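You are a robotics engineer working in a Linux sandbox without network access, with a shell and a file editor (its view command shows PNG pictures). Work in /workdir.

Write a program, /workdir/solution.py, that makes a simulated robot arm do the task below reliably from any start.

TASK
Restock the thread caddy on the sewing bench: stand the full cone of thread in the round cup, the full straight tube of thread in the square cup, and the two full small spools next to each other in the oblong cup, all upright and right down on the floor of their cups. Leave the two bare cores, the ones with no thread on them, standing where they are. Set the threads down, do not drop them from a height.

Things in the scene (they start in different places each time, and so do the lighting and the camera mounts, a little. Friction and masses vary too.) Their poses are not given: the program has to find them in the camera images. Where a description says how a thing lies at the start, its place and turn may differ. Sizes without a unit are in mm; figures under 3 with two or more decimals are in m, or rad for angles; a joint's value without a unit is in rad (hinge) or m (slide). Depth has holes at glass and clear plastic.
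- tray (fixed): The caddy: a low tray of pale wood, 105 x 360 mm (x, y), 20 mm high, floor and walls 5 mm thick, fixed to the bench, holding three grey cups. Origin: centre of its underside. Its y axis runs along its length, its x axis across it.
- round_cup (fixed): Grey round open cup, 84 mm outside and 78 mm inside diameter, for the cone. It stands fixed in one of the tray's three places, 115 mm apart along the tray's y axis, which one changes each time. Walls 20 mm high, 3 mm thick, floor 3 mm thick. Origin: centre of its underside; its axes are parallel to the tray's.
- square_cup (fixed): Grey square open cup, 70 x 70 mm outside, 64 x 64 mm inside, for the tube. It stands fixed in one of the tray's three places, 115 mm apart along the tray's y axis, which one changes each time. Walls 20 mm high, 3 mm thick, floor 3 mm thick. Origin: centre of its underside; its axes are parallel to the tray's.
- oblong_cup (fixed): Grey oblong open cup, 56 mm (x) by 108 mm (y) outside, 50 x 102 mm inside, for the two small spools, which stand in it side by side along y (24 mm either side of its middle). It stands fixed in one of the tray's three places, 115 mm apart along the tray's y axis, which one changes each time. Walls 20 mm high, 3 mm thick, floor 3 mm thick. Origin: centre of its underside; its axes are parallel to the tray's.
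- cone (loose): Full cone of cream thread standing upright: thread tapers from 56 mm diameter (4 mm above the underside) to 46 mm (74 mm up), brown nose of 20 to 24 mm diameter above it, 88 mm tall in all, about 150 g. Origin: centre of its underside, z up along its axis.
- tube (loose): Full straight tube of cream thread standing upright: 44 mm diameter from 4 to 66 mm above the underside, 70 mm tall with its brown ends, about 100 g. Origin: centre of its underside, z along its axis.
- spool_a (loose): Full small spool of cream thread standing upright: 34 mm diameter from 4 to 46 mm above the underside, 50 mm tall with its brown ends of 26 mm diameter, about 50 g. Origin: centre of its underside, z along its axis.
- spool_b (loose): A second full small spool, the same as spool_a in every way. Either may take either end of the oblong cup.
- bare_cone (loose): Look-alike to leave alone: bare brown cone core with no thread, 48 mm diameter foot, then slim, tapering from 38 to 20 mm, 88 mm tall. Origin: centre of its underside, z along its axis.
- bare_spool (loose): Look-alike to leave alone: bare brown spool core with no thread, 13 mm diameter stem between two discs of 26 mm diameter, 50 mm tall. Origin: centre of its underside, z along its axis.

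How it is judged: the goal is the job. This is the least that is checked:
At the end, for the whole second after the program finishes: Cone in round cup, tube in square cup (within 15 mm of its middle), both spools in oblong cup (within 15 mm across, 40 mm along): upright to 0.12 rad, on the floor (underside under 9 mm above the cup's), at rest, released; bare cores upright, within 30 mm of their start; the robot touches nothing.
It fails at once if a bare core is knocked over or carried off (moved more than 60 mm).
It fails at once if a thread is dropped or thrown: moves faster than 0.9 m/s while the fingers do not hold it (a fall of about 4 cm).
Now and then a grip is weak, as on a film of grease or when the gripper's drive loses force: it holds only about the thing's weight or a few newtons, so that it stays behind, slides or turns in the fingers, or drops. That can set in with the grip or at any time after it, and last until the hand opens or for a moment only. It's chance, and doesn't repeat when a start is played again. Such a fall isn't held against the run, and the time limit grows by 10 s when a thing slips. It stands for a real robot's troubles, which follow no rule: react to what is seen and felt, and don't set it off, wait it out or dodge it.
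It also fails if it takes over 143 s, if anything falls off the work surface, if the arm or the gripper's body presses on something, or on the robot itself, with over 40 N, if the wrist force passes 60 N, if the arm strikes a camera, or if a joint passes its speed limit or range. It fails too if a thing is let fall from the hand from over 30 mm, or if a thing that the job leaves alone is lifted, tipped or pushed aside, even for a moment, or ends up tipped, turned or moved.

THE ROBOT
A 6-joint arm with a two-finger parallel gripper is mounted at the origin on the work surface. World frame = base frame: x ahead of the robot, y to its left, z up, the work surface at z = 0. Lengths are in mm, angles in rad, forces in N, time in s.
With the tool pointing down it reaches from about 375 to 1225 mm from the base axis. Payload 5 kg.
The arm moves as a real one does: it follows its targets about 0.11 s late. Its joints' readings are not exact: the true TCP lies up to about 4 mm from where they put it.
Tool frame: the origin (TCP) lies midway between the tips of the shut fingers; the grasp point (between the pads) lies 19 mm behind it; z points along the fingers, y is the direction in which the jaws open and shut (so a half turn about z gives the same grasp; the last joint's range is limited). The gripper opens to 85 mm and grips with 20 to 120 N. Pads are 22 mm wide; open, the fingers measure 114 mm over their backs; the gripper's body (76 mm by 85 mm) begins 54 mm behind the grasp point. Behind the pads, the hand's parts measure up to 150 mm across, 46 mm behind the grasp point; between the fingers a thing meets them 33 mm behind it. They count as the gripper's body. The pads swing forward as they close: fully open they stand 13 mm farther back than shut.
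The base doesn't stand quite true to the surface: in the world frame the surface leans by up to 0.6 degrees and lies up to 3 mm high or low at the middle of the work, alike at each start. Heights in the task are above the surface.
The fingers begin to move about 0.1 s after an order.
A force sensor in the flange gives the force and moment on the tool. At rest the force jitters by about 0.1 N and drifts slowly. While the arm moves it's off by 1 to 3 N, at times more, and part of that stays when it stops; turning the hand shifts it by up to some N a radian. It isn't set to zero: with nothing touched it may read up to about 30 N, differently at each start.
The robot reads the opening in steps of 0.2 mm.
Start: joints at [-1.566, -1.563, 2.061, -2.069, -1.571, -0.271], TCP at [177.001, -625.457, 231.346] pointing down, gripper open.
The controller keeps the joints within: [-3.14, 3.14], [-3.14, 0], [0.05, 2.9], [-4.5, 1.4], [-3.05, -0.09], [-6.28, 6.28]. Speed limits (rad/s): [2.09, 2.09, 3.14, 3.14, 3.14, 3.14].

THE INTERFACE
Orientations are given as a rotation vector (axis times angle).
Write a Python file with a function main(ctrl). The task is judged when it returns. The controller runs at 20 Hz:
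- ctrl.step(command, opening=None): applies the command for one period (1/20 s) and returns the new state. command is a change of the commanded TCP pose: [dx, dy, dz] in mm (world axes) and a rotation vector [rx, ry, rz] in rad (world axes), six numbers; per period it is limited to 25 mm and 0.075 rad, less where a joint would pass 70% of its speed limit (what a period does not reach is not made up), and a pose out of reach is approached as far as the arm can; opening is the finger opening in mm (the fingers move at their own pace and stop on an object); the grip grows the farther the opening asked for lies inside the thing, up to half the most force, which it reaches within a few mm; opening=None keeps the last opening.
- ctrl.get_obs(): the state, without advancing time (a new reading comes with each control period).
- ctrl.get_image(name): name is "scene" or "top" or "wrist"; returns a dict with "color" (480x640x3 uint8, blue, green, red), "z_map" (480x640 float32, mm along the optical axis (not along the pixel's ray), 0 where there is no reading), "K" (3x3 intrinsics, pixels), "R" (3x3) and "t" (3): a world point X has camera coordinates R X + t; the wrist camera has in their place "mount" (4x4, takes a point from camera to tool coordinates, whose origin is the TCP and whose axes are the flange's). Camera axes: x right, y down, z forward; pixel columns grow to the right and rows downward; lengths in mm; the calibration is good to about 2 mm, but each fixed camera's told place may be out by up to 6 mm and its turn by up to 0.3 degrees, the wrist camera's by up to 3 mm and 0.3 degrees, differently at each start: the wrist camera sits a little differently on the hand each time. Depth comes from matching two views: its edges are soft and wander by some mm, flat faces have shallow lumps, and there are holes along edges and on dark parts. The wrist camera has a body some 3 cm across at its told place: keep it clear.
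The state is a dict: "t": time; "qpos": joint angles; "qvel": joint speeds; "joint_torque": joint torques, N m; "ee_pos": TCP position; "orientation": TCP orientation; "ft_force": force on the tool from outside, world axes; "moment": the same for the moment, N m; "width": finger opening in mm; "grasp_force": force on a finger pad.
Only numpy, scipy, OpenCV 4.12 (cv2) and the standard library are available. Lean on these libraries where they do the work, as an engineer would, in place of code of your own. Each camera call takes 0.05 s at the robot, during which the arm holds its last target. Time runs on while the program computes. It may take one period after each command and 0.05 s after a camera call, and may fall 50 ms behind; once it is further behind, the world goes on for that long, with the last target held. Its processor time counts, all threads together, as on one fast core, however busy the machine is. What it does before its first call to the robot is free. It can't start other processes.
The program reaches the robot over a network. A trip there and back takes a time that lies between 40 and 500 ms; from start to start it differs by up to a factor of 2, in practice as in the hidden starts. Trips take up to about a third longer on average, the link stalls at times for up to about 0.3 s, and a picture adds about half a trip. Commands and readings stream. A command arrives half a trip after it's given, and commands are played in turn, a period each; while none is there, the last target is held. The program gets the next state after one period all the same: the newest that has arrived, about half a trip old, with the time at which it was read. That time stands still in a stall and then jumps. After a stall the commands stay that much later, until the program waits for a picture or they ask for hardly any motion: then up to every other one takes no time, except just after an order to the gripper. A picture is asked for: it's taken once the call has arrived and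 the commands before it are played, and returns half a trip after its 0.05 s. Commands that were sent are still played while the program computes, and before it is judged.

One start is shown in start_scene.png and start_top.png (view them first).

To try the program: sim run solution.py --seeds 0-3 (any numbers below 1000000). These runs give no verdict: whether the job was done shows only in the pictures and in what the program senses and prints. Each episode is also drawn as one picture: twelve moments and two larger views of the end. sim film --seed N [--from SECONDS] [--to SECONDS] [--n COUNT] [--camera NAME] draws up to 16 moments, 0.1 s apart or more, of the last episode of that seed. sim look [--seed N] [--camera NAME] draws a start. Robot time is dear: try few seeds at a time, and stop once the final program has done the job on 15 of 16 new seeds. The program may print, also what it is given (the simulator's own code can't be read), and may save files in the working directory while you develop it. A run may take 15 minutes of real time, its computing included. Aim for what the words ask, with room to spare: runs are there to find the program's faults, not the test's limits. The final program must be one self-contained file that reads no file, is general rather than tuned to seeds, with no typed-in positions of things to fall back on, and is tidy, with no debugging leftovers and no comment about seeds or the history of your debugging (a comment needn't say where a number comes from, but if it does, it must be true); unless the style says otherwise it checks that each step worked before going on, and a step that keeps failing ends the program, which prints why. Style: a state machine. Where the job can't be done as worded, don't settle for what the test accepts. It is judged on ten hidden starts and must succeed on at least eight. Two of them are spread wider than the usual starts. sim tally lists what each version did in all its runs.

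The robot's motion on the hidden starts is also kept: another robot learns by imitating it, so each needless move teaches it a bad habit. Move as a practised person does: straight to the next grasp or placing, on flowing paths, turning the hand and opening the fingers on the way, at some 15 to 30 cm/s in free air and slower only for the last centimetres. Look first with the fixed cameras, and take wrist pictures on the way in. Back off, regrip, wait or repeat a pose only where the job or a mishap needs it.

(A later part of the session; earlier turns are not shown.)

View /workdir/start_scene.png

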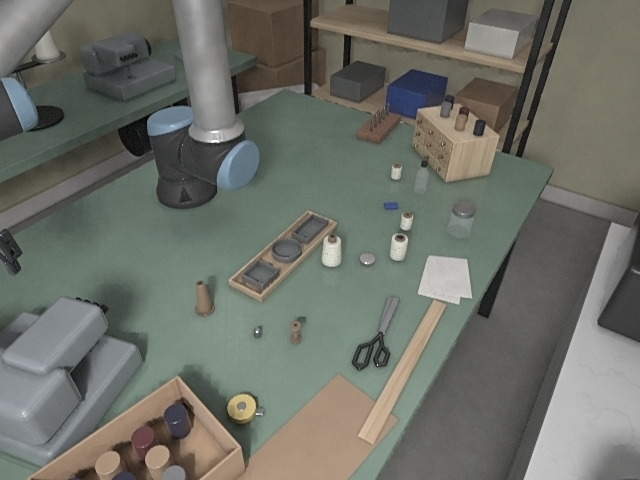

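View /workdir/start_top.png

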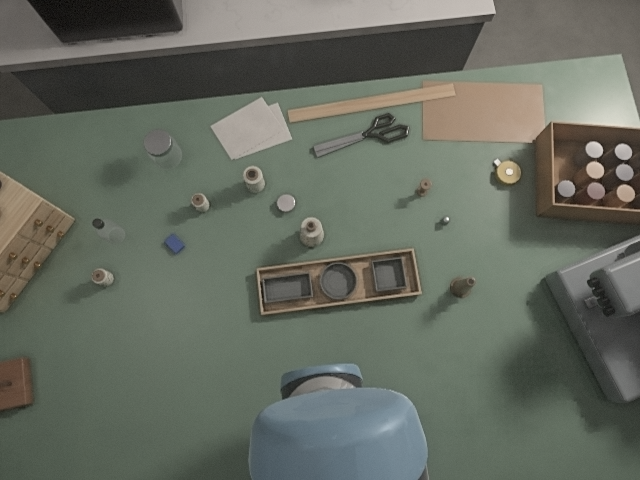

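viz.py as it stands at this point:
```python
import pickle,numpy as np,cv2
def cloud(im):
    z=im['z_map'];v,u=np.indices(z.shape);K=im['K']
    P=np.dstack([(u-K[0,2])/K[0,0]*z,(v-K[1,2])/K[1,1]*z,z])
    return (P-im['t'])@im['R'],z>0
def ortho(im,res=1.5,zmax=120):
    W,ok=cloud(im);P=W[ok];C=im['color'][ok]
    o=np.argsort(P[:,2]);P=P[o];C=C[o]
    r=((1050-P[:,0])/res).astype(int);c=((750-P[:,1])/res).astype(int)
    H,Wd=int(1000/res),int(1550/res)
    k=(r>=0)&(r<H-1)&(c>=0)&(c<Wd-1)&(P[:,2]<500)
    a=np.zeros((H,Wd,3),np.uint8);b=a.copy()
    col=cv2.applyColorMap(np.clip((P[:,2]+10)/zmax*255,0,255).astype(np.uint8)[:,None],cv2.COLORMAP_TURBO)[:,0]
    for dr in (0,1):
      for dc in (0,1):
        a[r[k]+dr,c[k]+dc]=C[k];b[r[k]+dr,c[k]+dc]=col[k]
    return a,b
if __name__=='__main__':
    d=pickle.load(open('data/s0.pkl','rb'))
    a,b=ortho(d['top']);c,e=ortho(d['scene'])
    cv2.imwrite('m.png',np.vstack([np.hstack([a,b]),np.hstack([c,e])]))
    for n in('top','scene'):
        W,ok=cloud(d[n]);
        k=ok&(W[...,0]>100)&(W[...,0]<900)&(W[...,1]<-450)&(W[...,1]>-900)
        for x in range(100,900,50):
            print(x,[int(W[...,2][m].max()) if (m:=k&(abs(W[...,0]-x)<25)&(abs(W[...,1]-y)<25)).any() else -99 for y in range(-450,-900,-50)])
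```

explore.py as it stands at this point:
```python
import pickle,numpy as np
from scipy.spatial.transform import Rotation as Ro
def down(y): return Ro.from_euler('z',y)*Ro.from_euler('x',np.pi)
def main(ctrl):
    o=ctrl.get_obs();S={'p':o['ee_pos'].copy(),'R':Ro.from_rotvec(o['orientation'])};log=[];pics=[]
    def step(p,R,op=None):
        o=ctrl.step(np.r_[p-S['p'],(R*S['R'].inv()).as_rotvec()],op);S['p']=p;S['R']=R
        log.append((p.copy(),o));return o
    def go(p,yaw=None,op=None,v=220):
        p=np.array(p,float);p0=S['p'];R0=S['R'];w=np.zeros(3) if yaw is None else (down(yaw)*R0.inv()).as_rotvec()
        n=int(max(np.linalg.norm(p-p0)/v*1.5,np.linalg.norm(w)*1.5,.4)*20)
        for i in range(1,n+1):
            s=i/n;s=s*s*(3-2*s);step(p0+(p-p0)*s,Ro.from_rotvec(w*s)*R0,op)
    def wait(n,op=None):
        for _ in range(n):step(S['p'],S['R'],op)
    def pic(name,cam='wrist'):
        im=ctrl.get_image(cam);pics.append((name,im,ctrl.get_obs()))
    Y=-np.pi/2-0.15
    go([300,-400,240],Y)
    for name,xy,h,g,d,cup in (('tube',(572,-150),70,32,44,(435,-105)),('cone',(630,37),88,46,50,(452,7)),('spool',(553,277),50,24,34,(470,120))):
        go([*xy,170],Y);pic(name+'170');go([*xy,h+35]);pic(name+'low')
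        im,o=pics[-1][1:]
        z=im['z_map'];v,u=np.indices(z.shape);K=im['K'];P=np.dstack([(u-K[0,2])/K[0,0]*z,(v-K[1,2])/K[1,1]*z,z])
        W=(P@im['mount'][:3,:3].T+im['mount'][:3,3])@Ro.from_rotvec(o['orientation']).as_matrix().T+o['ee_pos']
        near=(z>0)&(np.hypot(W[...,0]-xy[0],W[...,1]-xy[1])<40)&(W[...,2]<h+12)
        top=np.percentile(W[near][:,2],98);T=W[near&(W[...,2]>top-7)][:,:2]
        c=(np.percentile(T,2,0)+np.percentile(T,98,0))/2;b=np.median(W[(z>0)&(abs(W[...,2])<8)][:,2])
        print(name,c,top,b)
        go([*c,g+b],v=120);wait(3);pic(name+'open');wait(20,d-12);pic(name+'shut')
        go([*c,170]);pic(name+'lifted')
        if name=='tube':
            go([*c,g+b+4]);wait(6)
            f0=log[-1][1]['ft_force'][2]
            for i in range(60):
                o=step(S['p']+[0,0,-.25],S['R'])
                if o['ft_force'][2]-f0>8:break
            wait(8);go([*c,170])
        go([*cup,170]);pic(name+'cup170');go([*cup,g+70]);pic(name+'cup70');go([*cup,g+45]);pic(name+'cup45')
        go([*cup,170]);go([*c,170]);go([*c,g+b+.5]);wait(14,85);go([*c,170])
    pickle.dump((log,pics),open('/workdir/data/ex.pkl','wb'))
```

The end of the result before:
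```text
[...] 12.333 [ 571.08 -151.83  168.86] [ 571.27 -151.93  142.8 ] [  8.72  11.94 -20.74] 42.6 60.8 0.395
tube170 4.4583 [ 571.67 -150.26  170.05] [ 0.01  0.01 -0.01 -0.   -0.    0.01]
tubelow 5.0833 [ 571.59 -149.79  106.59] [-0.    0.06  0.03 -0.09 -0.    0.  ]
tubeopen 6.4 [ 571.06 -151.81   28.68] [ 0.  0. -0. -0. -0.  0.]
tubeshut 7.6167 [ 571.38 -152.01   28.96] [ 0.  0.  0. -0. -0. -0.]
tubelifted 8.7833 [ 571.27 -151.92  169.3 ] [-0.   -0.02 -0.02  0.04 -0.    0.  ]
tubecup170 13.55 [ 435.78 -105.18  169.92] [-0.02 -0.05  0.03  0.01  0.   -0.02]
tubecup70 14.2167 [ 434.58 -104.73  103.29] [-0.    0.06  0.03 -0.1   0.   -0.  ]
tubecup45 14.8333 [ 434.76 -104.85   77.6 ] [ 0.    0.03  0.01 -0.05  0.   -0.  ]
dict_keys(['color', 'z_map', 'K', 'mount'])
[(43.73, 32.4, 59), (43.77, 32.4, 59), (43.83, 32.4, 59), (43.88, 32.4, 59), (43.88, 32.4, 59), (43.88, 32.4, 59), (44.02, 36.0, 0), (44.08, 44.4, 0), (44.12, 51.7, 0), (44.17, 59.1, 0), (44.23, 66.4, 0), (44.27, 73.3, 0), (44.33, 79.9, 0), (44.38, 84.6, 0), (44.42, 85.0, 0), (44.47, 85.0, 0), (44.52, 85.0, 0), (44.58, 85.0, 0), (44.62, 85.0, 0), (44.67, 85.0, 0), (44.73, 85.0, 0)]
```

```bash
cd /workdir; cat > v6.py <<'E'
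from viz import *
np.set_printoptions(precision=2,suppress=True,linewidth=160)
log,pics=pickle.load(open('data/ex.pkl','rb'));P={n:im for n,im,o in pics}
for n in('tube170','spoollifted'):
    im=P[n];M=im['mount'];im['R']=M[:3,:3].T;im['t']=-im['R']@M[:3,3]
    W,ok=cloud(im);z=im['z_map'];g=cv2.dilate(z,np.ones((5,5)))-cv2.erode(z,np.ones((5,5)))
    k=ok&(g<6)&(im['color'][...,1]<90)&(W[...,2]<10)&(abs(W[...,1])>16)
    print(n)
    for d in range(-5,80,5):
        m=k&(-W[...,2]>=d)&(-W[...,2]<d+5)
        if m.sum()>10: print(d,'x',np.percentile(W[m][:,0],[1,99]),'|y|',np.percentile(abs(W[m][:,1]),[1,99]))
t=[]
ims=[P[n]['color'] for n in('tube170','conecup70','spoollifted')]+[pickle.load(open(f'data/s{s}.pkl','rb'))[c]['color'] for s,c in((5,'top'),(5,'scene'))]
for c in ims:
    L=np.log(cv2.GaussianBlur(c.astype(np.float32),(3,3),0)+1);rg=L[...,2]-L[...,1];bg=L[...,0]-L[...,1]
    f=lambda x,a,b:cv2.applyColorMap(np.clip((x-a)/(b-a)*255,0,255).astype(np.uint8),cv2.COLORMAP_TURBO)
    t.append(np.hstack([c,f(rg,-.15,.25),f(bg,-.3,.1)]))
cv2.imwrite('m.png',cv2.resize(np.vstack(t),None,fx=.8,fy=.8))
def pr(n,name,u,v):
    c=P[n]['color'][v-3:v+4,u-3:u+4].reshape(-1,3).mean(0)+1;print(name,c.round(),np.log(c[2]/c[1]).round(3),np.log(c[0]/c[1]).round(3))
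for a in[('bench',100,100),('creamside',325,290),('creamtop',270,410),('brown',300,450),('cup',320,180),('wood',320,100),('finger',150,450),('tin',95,240)]:pr('conecup70',*a)
E
python3 v6.py
```

View /workdir/m.png

```text
tube170
15 x [-6.39  9.19] |y| [41.7 45. ]
20 x [-8.63  9.87] |y| [41.59 45.64]
25 x [-9.36 10.16] |y| [41.43 54.55]
30 x [-9.45 10.29] |y| [41.4  53.93]
35 x [-9.29 10.16] |y| [41.63 54.92]
40 x [-7.51 10.34] |y| [41.86 55.02]
45 x [-0.89 10.29] |y| [41.75 49.3 ]
50 x [ 1.72 10.61] |y| [41.9  50.15]
55 x [ 4.59 12.51] |y| [42.38 62.88]
60 x [ 2.95 12.04] |y| [39.42 61.32]
65 x [ 2.81 11.28] |y| [39.29 58.56]
70 x [ 8.3  16.11] |y| [29.32 48.55]
75 x [13.98 16.33] |y| [25.63 41.68]
spoollifted
5 x [4.94 9.49] |y| [16.16 20.13]
10 x [ 4.45 10.04] |y| [16.18 28.39]
15 x [ 4.6  10.05] |y| [16.04 28.9 ]
20 x [ 4.68 10.14] |y| [16.09 28.62]
25 x [-5.68  9.93] |y| [16.05 28.85]
30 x [-4.89  9.95] |y| [16.07 22.63]
35 x [-10.66   9.7 ] |y| [16.03 22.13]
40 x [ 2.34 11.9 ] |y| [17.01 34.36]
45 x [ 4.7  12.25] |y| [17.61 40.33]
50 x [-4.09 12.38] |y| [17.53 47.53]
55 x [-5.19 11.15] |y| [18.25 49.16]
60 x [ 5.64 11.3 ] |y| [38.98 51.76]
65 x [ 6.96 15.92] |y| [16.29 54.19]
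70 x [ 7.4  16.23] |y| [16.17 54.16]
75 x [14.11 16.28] |y| [16.04 24.43]
bench [75. 87. 79.] -0.1 -0.151
creamside [173. 189. 195.] 0.033 -0.085
creamtop [136. 148. 155.] 0.045 -0.085
brown [ 80.  97. 117.] 0.188 -0.183
cup [54. 55. 57.] 0.027 -0.027
wood [ 70.  86. 106.] 0.213 -0.209
finger [48. 48. 49.] 0.016 -0.004
tin [154. 160. 167.] 0.045 -0.033
```

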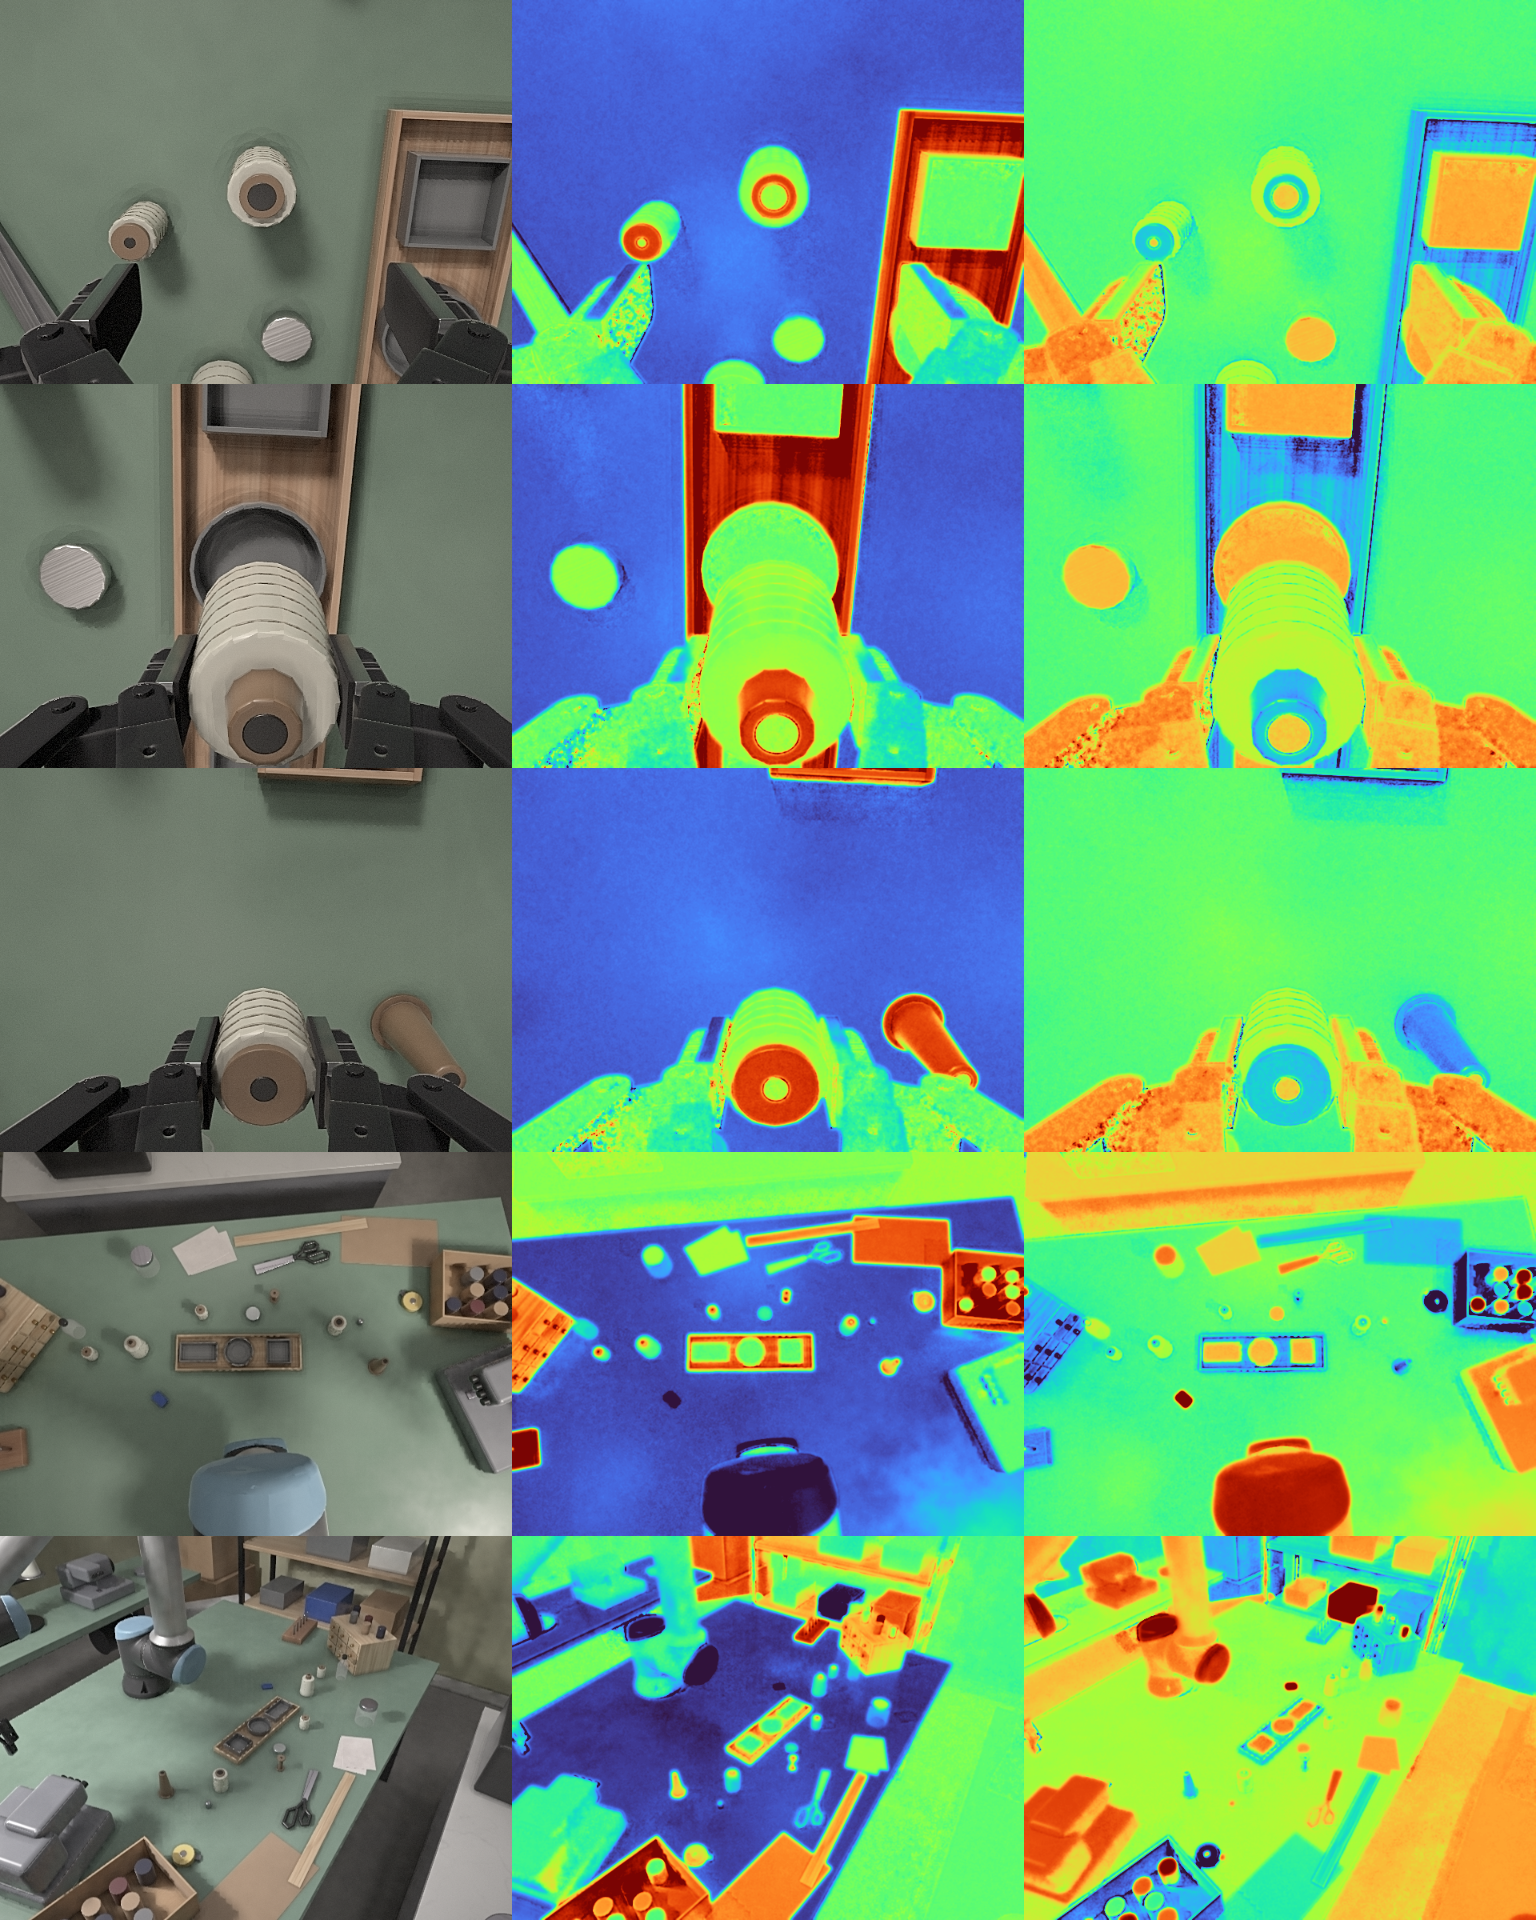

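```bash
cd /workdir; python3 - <<'E'
s=open('explore.py').read()
head=s[:s.index("    Y=-np.pi/2-0.15")]
head=head.replace("def down(y): return Ro.from_euler('z',y)*Ro.from_euler('x',np.pi)","def down(y): return Ro.from_euler('z',y[0])*Ro.from_euler('x',np.pi)*Ro.from_euler('y',y[1])")
body='''    Y=-np.pi/2;b=-3.5;q=np.pi/4
    go([300,-400,240],(Y,0))
    for name,c,r,ax,to in (('tube',(571.1,-151.8),22,45,(400,-230)),('spool',(554.7,283.5),17,32,(660,190)),('cone',(634.7,35.3),27,55,(580,-150))):
        R=down((Y,-q));G=np.array([*c,b+ax]);p=G+R.apply([0,0,8])
        go([*p[:2],160],(Y,-q),2*r+22,v=300);go(p,v=150);wait(4)
        if name=='tube':
            wait(10,46)
            for op in np.arange(46,35,-.5):
                wait(7,op);o=log[-1][1];print(op,round(o['width'],1),round(o['grasp_force'],1))
        wait(12,2*r-12)
        go([*p[:2],140]);wait(3);pic(name+'heldtilt')
        R=down((Y,q));p=np.array([*to,b+r+1.5])+R.apply([0,0,8])
        go([*p[:2],140],(Y,q));go(p,v=120);wait(4);wait(10,2*r+20);pic(name+'laid');go([*p[:2],130]);
        go([to[0],to[1]+130,130],(Y,0),85);wait(3);pic(name+'A')
        go([to[0],to[1],100]);wait(3);pic(name+'B')
        go([to[0],to[1]-60,130]);wait(3);pic(name+'C')
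    pic('top','top');pic('scene','scene')
    pickle.dump((log,pics),open('/workdir/data/ex2.pkl','wb'))
'''
open('explore2.py','w').write(head+body)
E
sim run explore2.py --seeds 0; python3 - <<'E'
from viz import *
log,pics=pickle.load(open('data/ex2.pkl','rb'))
t=[]
for n,im,o in pics[:16]:
    a=im['color'].copy();cv2.putText(a,n,(5,20),0,.7,(0,0,255),2);t.append(a)
cv2.imwrite('m.png',cv2.resize(np.vstack([np.hstack(t[i:i+4]) for i in (0,4,8,12)]),None,fx=.75,fy=.75,interpolation=cv2.INTER_AREA))
E
```

View /workdir/m.png

```text
seed 0: stopped at 34.44 s: the force at the wrist passed 60 N (34.44 s)
  peaks (forces smoothed over 0.04 s; joint_speed as a share of its limit): {'wrist_N': 62.14, 'joint_speed': 0.41}
  printed:
    46.0 46.0 0.0
    45.5 45.5 0.1
    45.0 45.1 0.1
    44.5 44.4 0.1
    44.0 44.2 3.8
    43.5 43.7 11.3
    43.0 43.3 19.9
    42.5 43.1 29.2
    42.0 42.8 38.9
    41.5 42.4 49.0
    41.0 42.2 59.3
    40.5 42.2 59.7
    40.0 42.2 59.7
    39.5 42.2 59.7
    39.0 42.2 59.7
    38.5 42.2 59.7
    38.0 42.2 59.7
    37.5 42.2 59.7
    37.0 42.2 59.7
    36.5 42.2 59.7
    36.0 42.2 59.7
    35.5 42.2 59.7
seed 0 drawn, picture: /workdir/pics/film_10_0.png
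1 run
Traceback (most recent call last):
  File "<stdin>", line 2, in <module>
FileNotFoundError: [Errno 2] No such file or directory: 'data/ex2.pkl'
```

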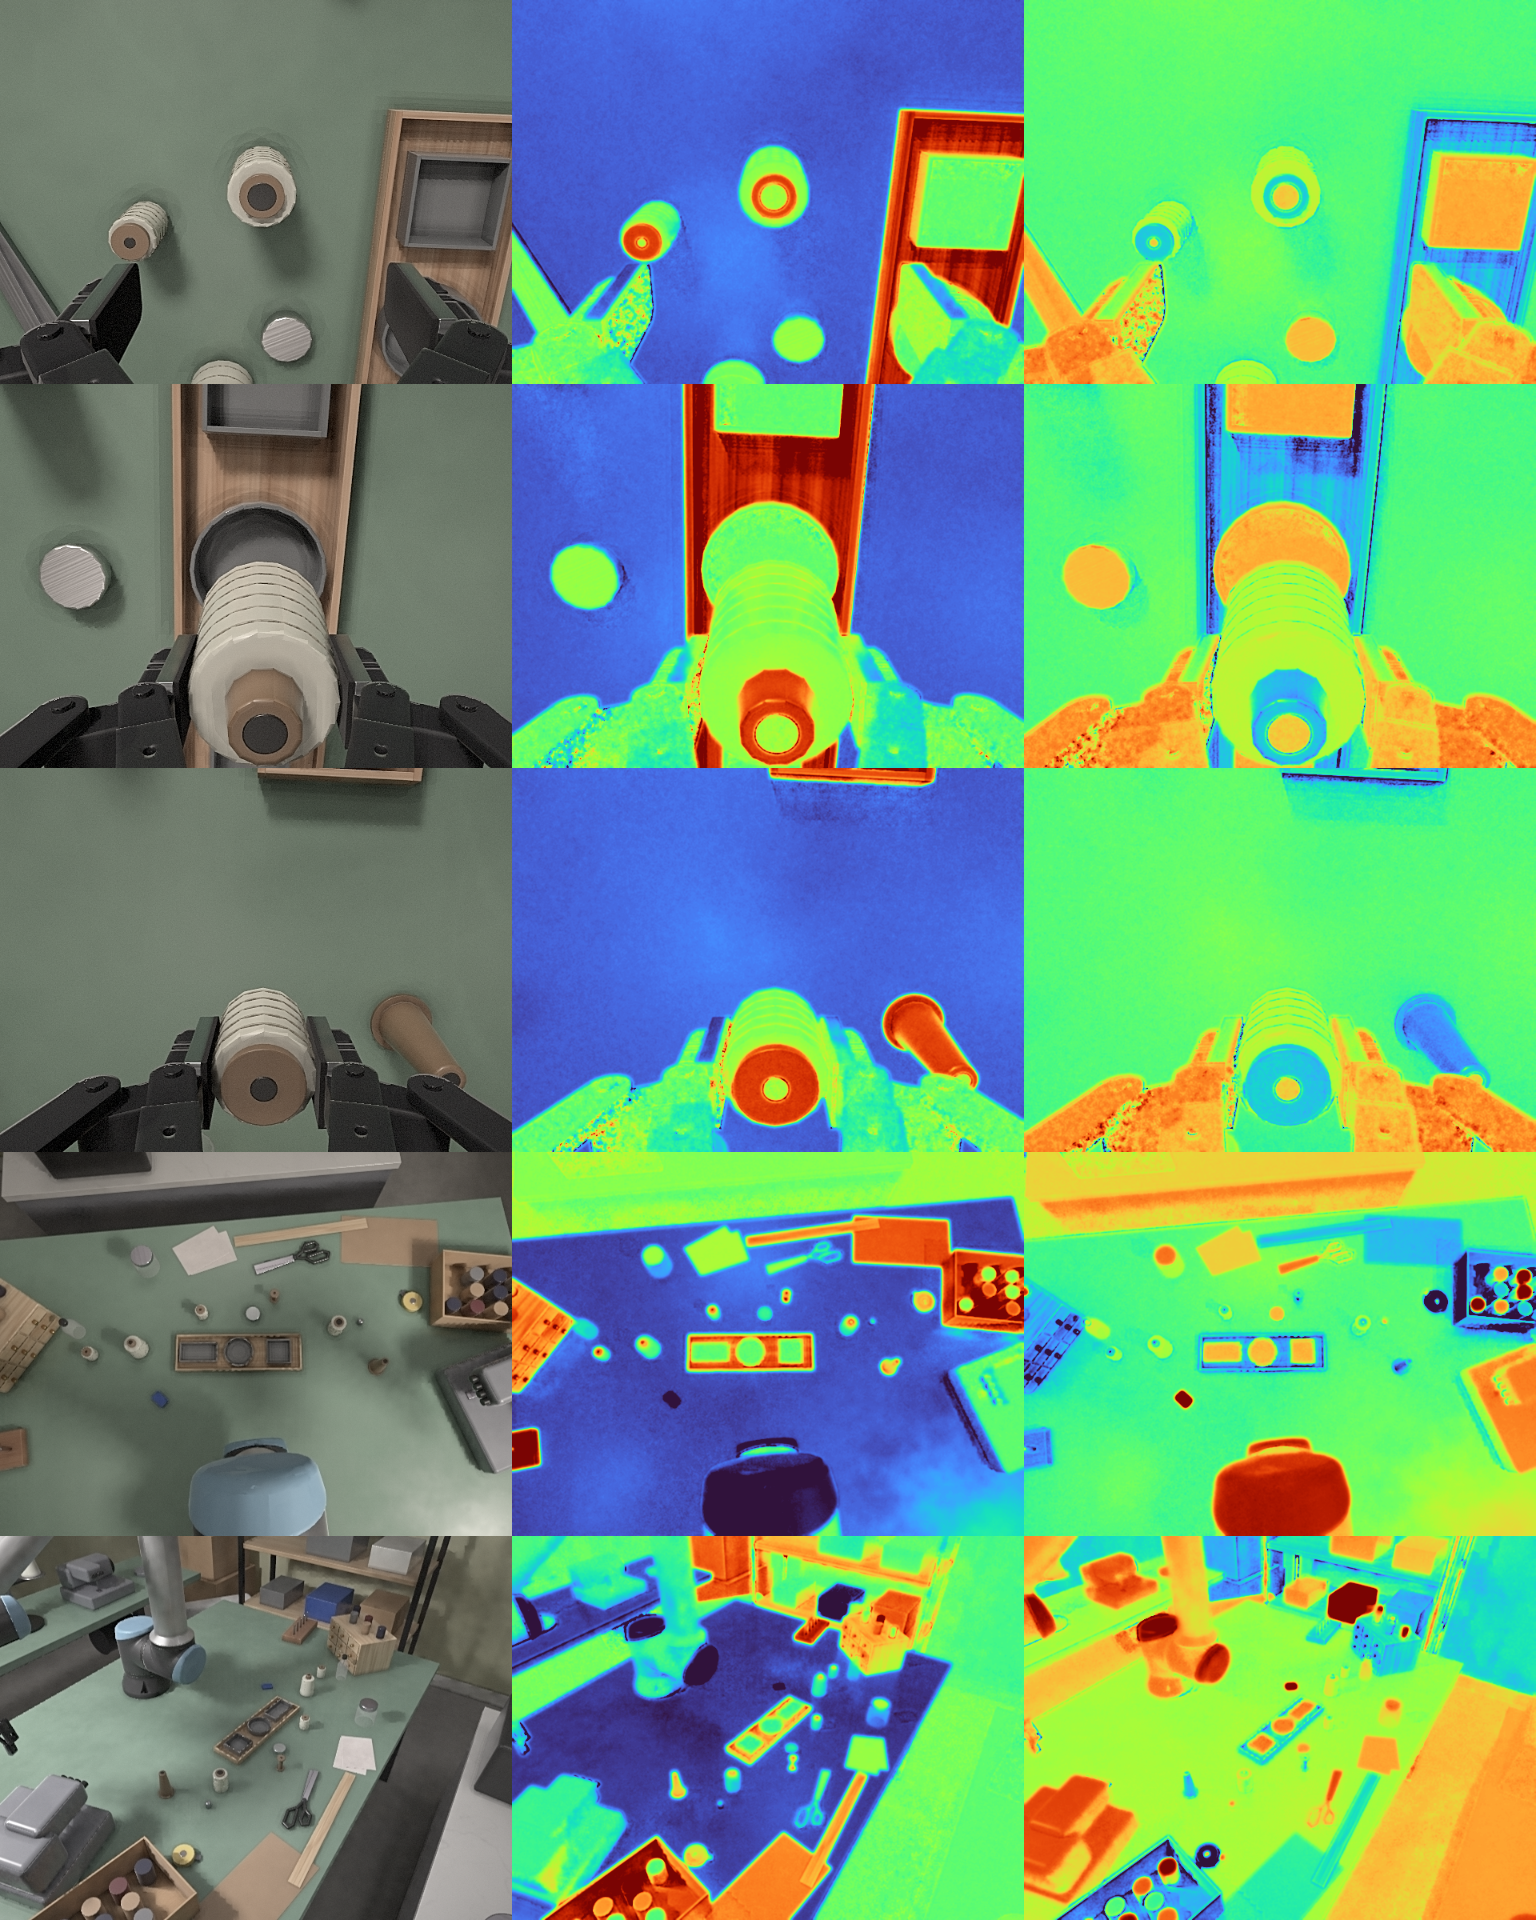

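View /workdir/pics/film_10_0.png

```bash
cd /workdir; sim film --seed 0 --from 20 --to 34.4 --n 16 --camera wrist
```

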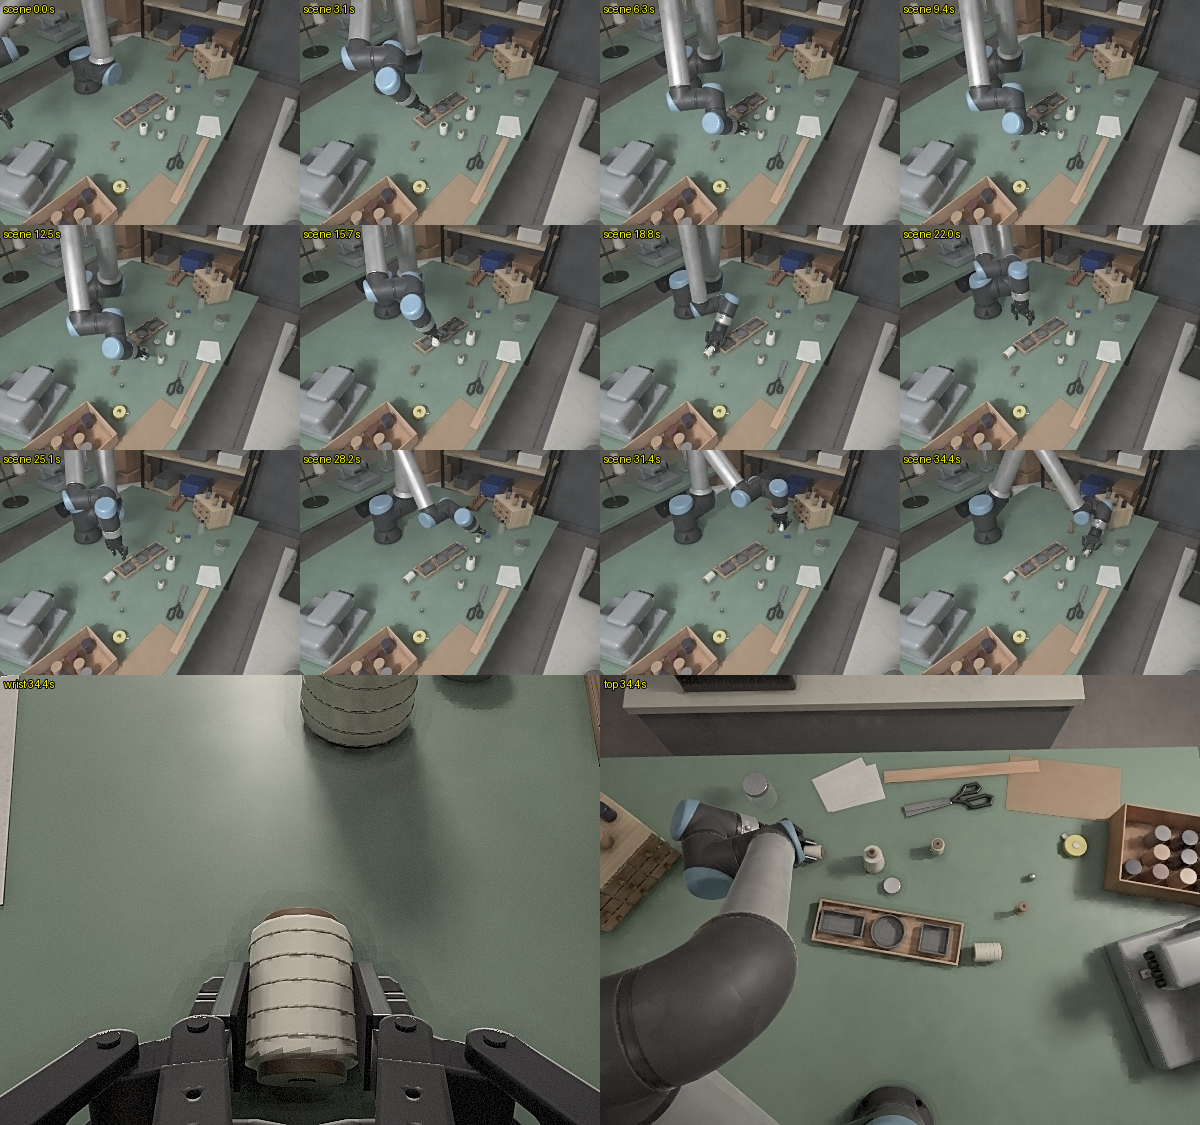

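```text
picture: /workdir/pics/part_0_0.png
```

View /workdir/pics/part_0_0.png

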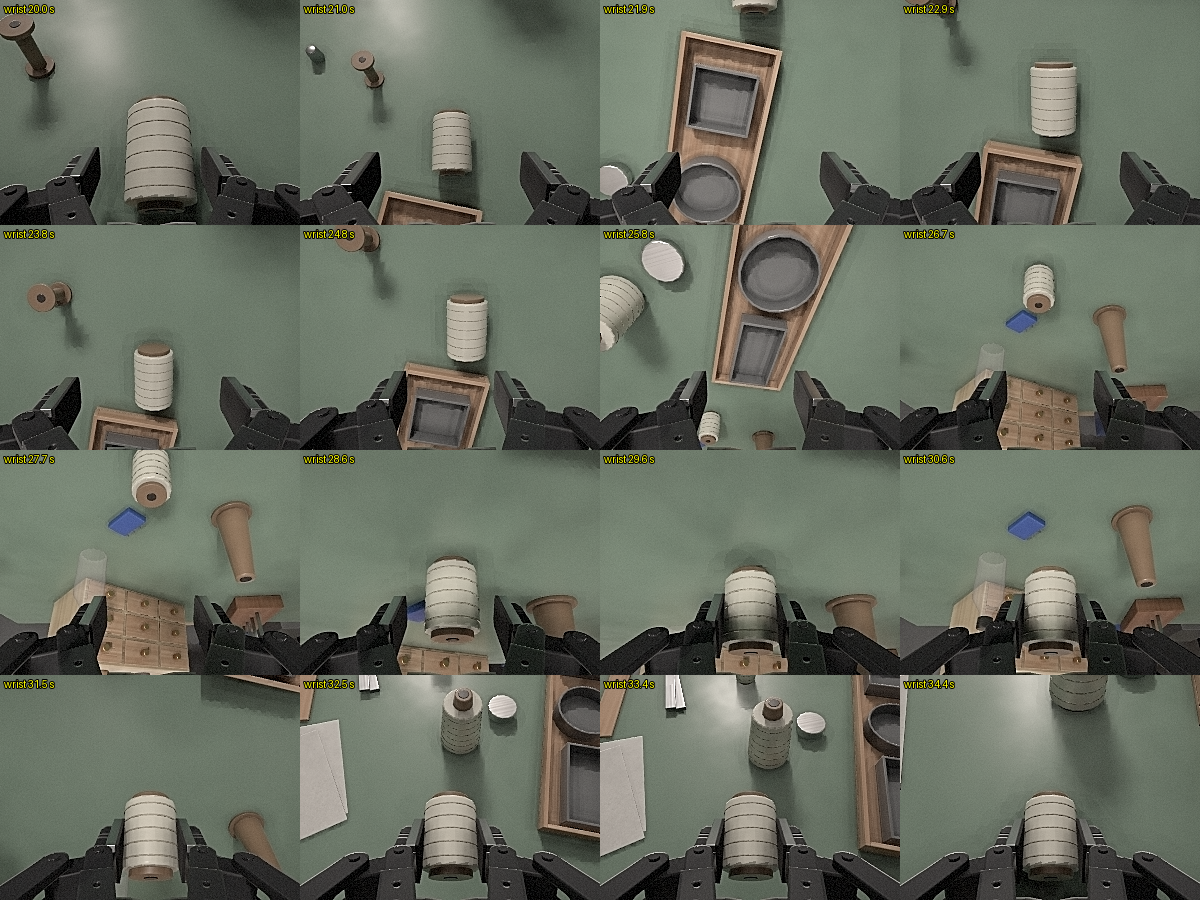

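```bash
cd /workdir; cat > v7.py <<'E'
from viz import *
from scipy.spatial.transform import Rotation as Ro
np.set_printoptions(precision=2,suppress=True,linewidth=160)
t=[]
for s in range(8):
    im=pickle.load(open(f'data/s{s}.pkl','rb'))['wrist'];M=im['mount'];im['R']=M[:3,:3].T;im['t']=-im['R']@M[:3,3]
    W,ok=cloud(im);z=im['z_map'];g=cv2.dilate(z,np.ones((5,5)))-cv2.erode(z,np.ones((5,5)))
    k=ok&(g<6)&(W[...,2]<0)&(W[...,2]>-45)&(abs(W[...,1])>30)&(abs(W[...,1])<60)&(abs(W[...,0])<20)
    out=[]
    for sg in(1,-1):
        Q=W[k&(W[...,1]*sg>0)];mid=Q[(Q[:,2]<-25)]
        out.append([np.percentile(mid[:,0],90),np.percentile(mid[:,1]*sg,30)*sg,np.percentile(Q[:,2],99)])
    out=np.array(out);print(s,out.ravel(),'mean',out.mean(0))
    t.append(im['color'][280:])
cv2.imwrite('m.png',np.vstack([np.hstack(t[i:i+2]) for i in (0,2,4,6)]))
log,pics=pickle.load(open('data/ex.pkl','rb'))
for i in (0,40,80,300): o=log[i][1];print(o['qpos'],np.arctan2(*Ro.from_rotvec(o['orientation']).apply([1,0,0])[1::-1]),np.arctan2(*o['ee_pos'][1::-1]),o['ee_pos'])
# tool length from UR10e DH
def fk(q):
    T=np.eye(4)
    for th,d,a,al in zip(q,[180.7,0,0,174.15,119.85,116.55],[0,-612.7,-571.55,0,0,0],[np.pi/2,0,0,np.pi/2,-np.pi/2,0]):
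        c,s,ca,sa=np.cos(th),np.sin(th),np.cos(al),np.sin(al);T=T@np.array([[c,-s*ca,s*sa,a*c],[s,c*ca,-c*sa,a*s],[0,sa,ca,d],[0,0,0,1]])
    return T
print(fk(log[80][1]['qpos'])[:3,3],log[80][1]['ee_pos'])
E
python3 v7.py
```

```text
0 [  9.77  42.03 -18.52   9.61 -43.58 -19.51] mean [  9.69  -0.78 -19.02]
1 [ 10.26  38.96 -19.29   9.95 -46.43 -18.85] mean [ 10.11  -3.73 -19.07]
2 [  8.94  41.31 -18.15   9.06 -44.01 -18.55] mean [  9.    -1.35 -18.35]
3 [ 11.44  41.25 -19.1   11.43 -44.43 -18.76] mean [ 11.44  -1.59 -18.93]
4 [ 12.11  41.1  -16.12  11.54 -44.6  -15.27] mean [ 11.83  -1.75 -15.7 ]
5 [ 13.35  41.65 -17.75  13.47 -43.73 -16.9 ] mean [ 13.41  -1.04 -17.33]
6 [ 11.27  41.91 -19.82  11.35 -43.61 -20.67] mean [ 11.31  -0.85 -20.24]
7 [ 11.27  39.96 -20.11  11.23 -45.08 -19.65] mean [ 11.25  -2.56 -19.88]
[-1.57 -1.56  2.06 -2.07 -1.57 -0.27] -1.2949967877518769 -1.295013841943288 [ 177.   -625.45  231.34]
[-1.28 -1.85  2.29 -2.01 -1.57  0.44] -1.720504152981504 -0.9238047657216967 [ 301.33 -398.86  239.69]
[-0.61 -1.64  2.25 -2.18 -1.57  1.11] -1.7206939628120896 -0.3039506553532558 [ 548.19 -171.95  176.14]
[-0.56 -1.6   2.23 -2.21 -1.57  1.16] -1.720758412114997 -0.25992547973244196 [ 571.2  -151.91  165.41]
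[-548.55  172.02  348.63] [ 548.19 -171.95  176.14]
```

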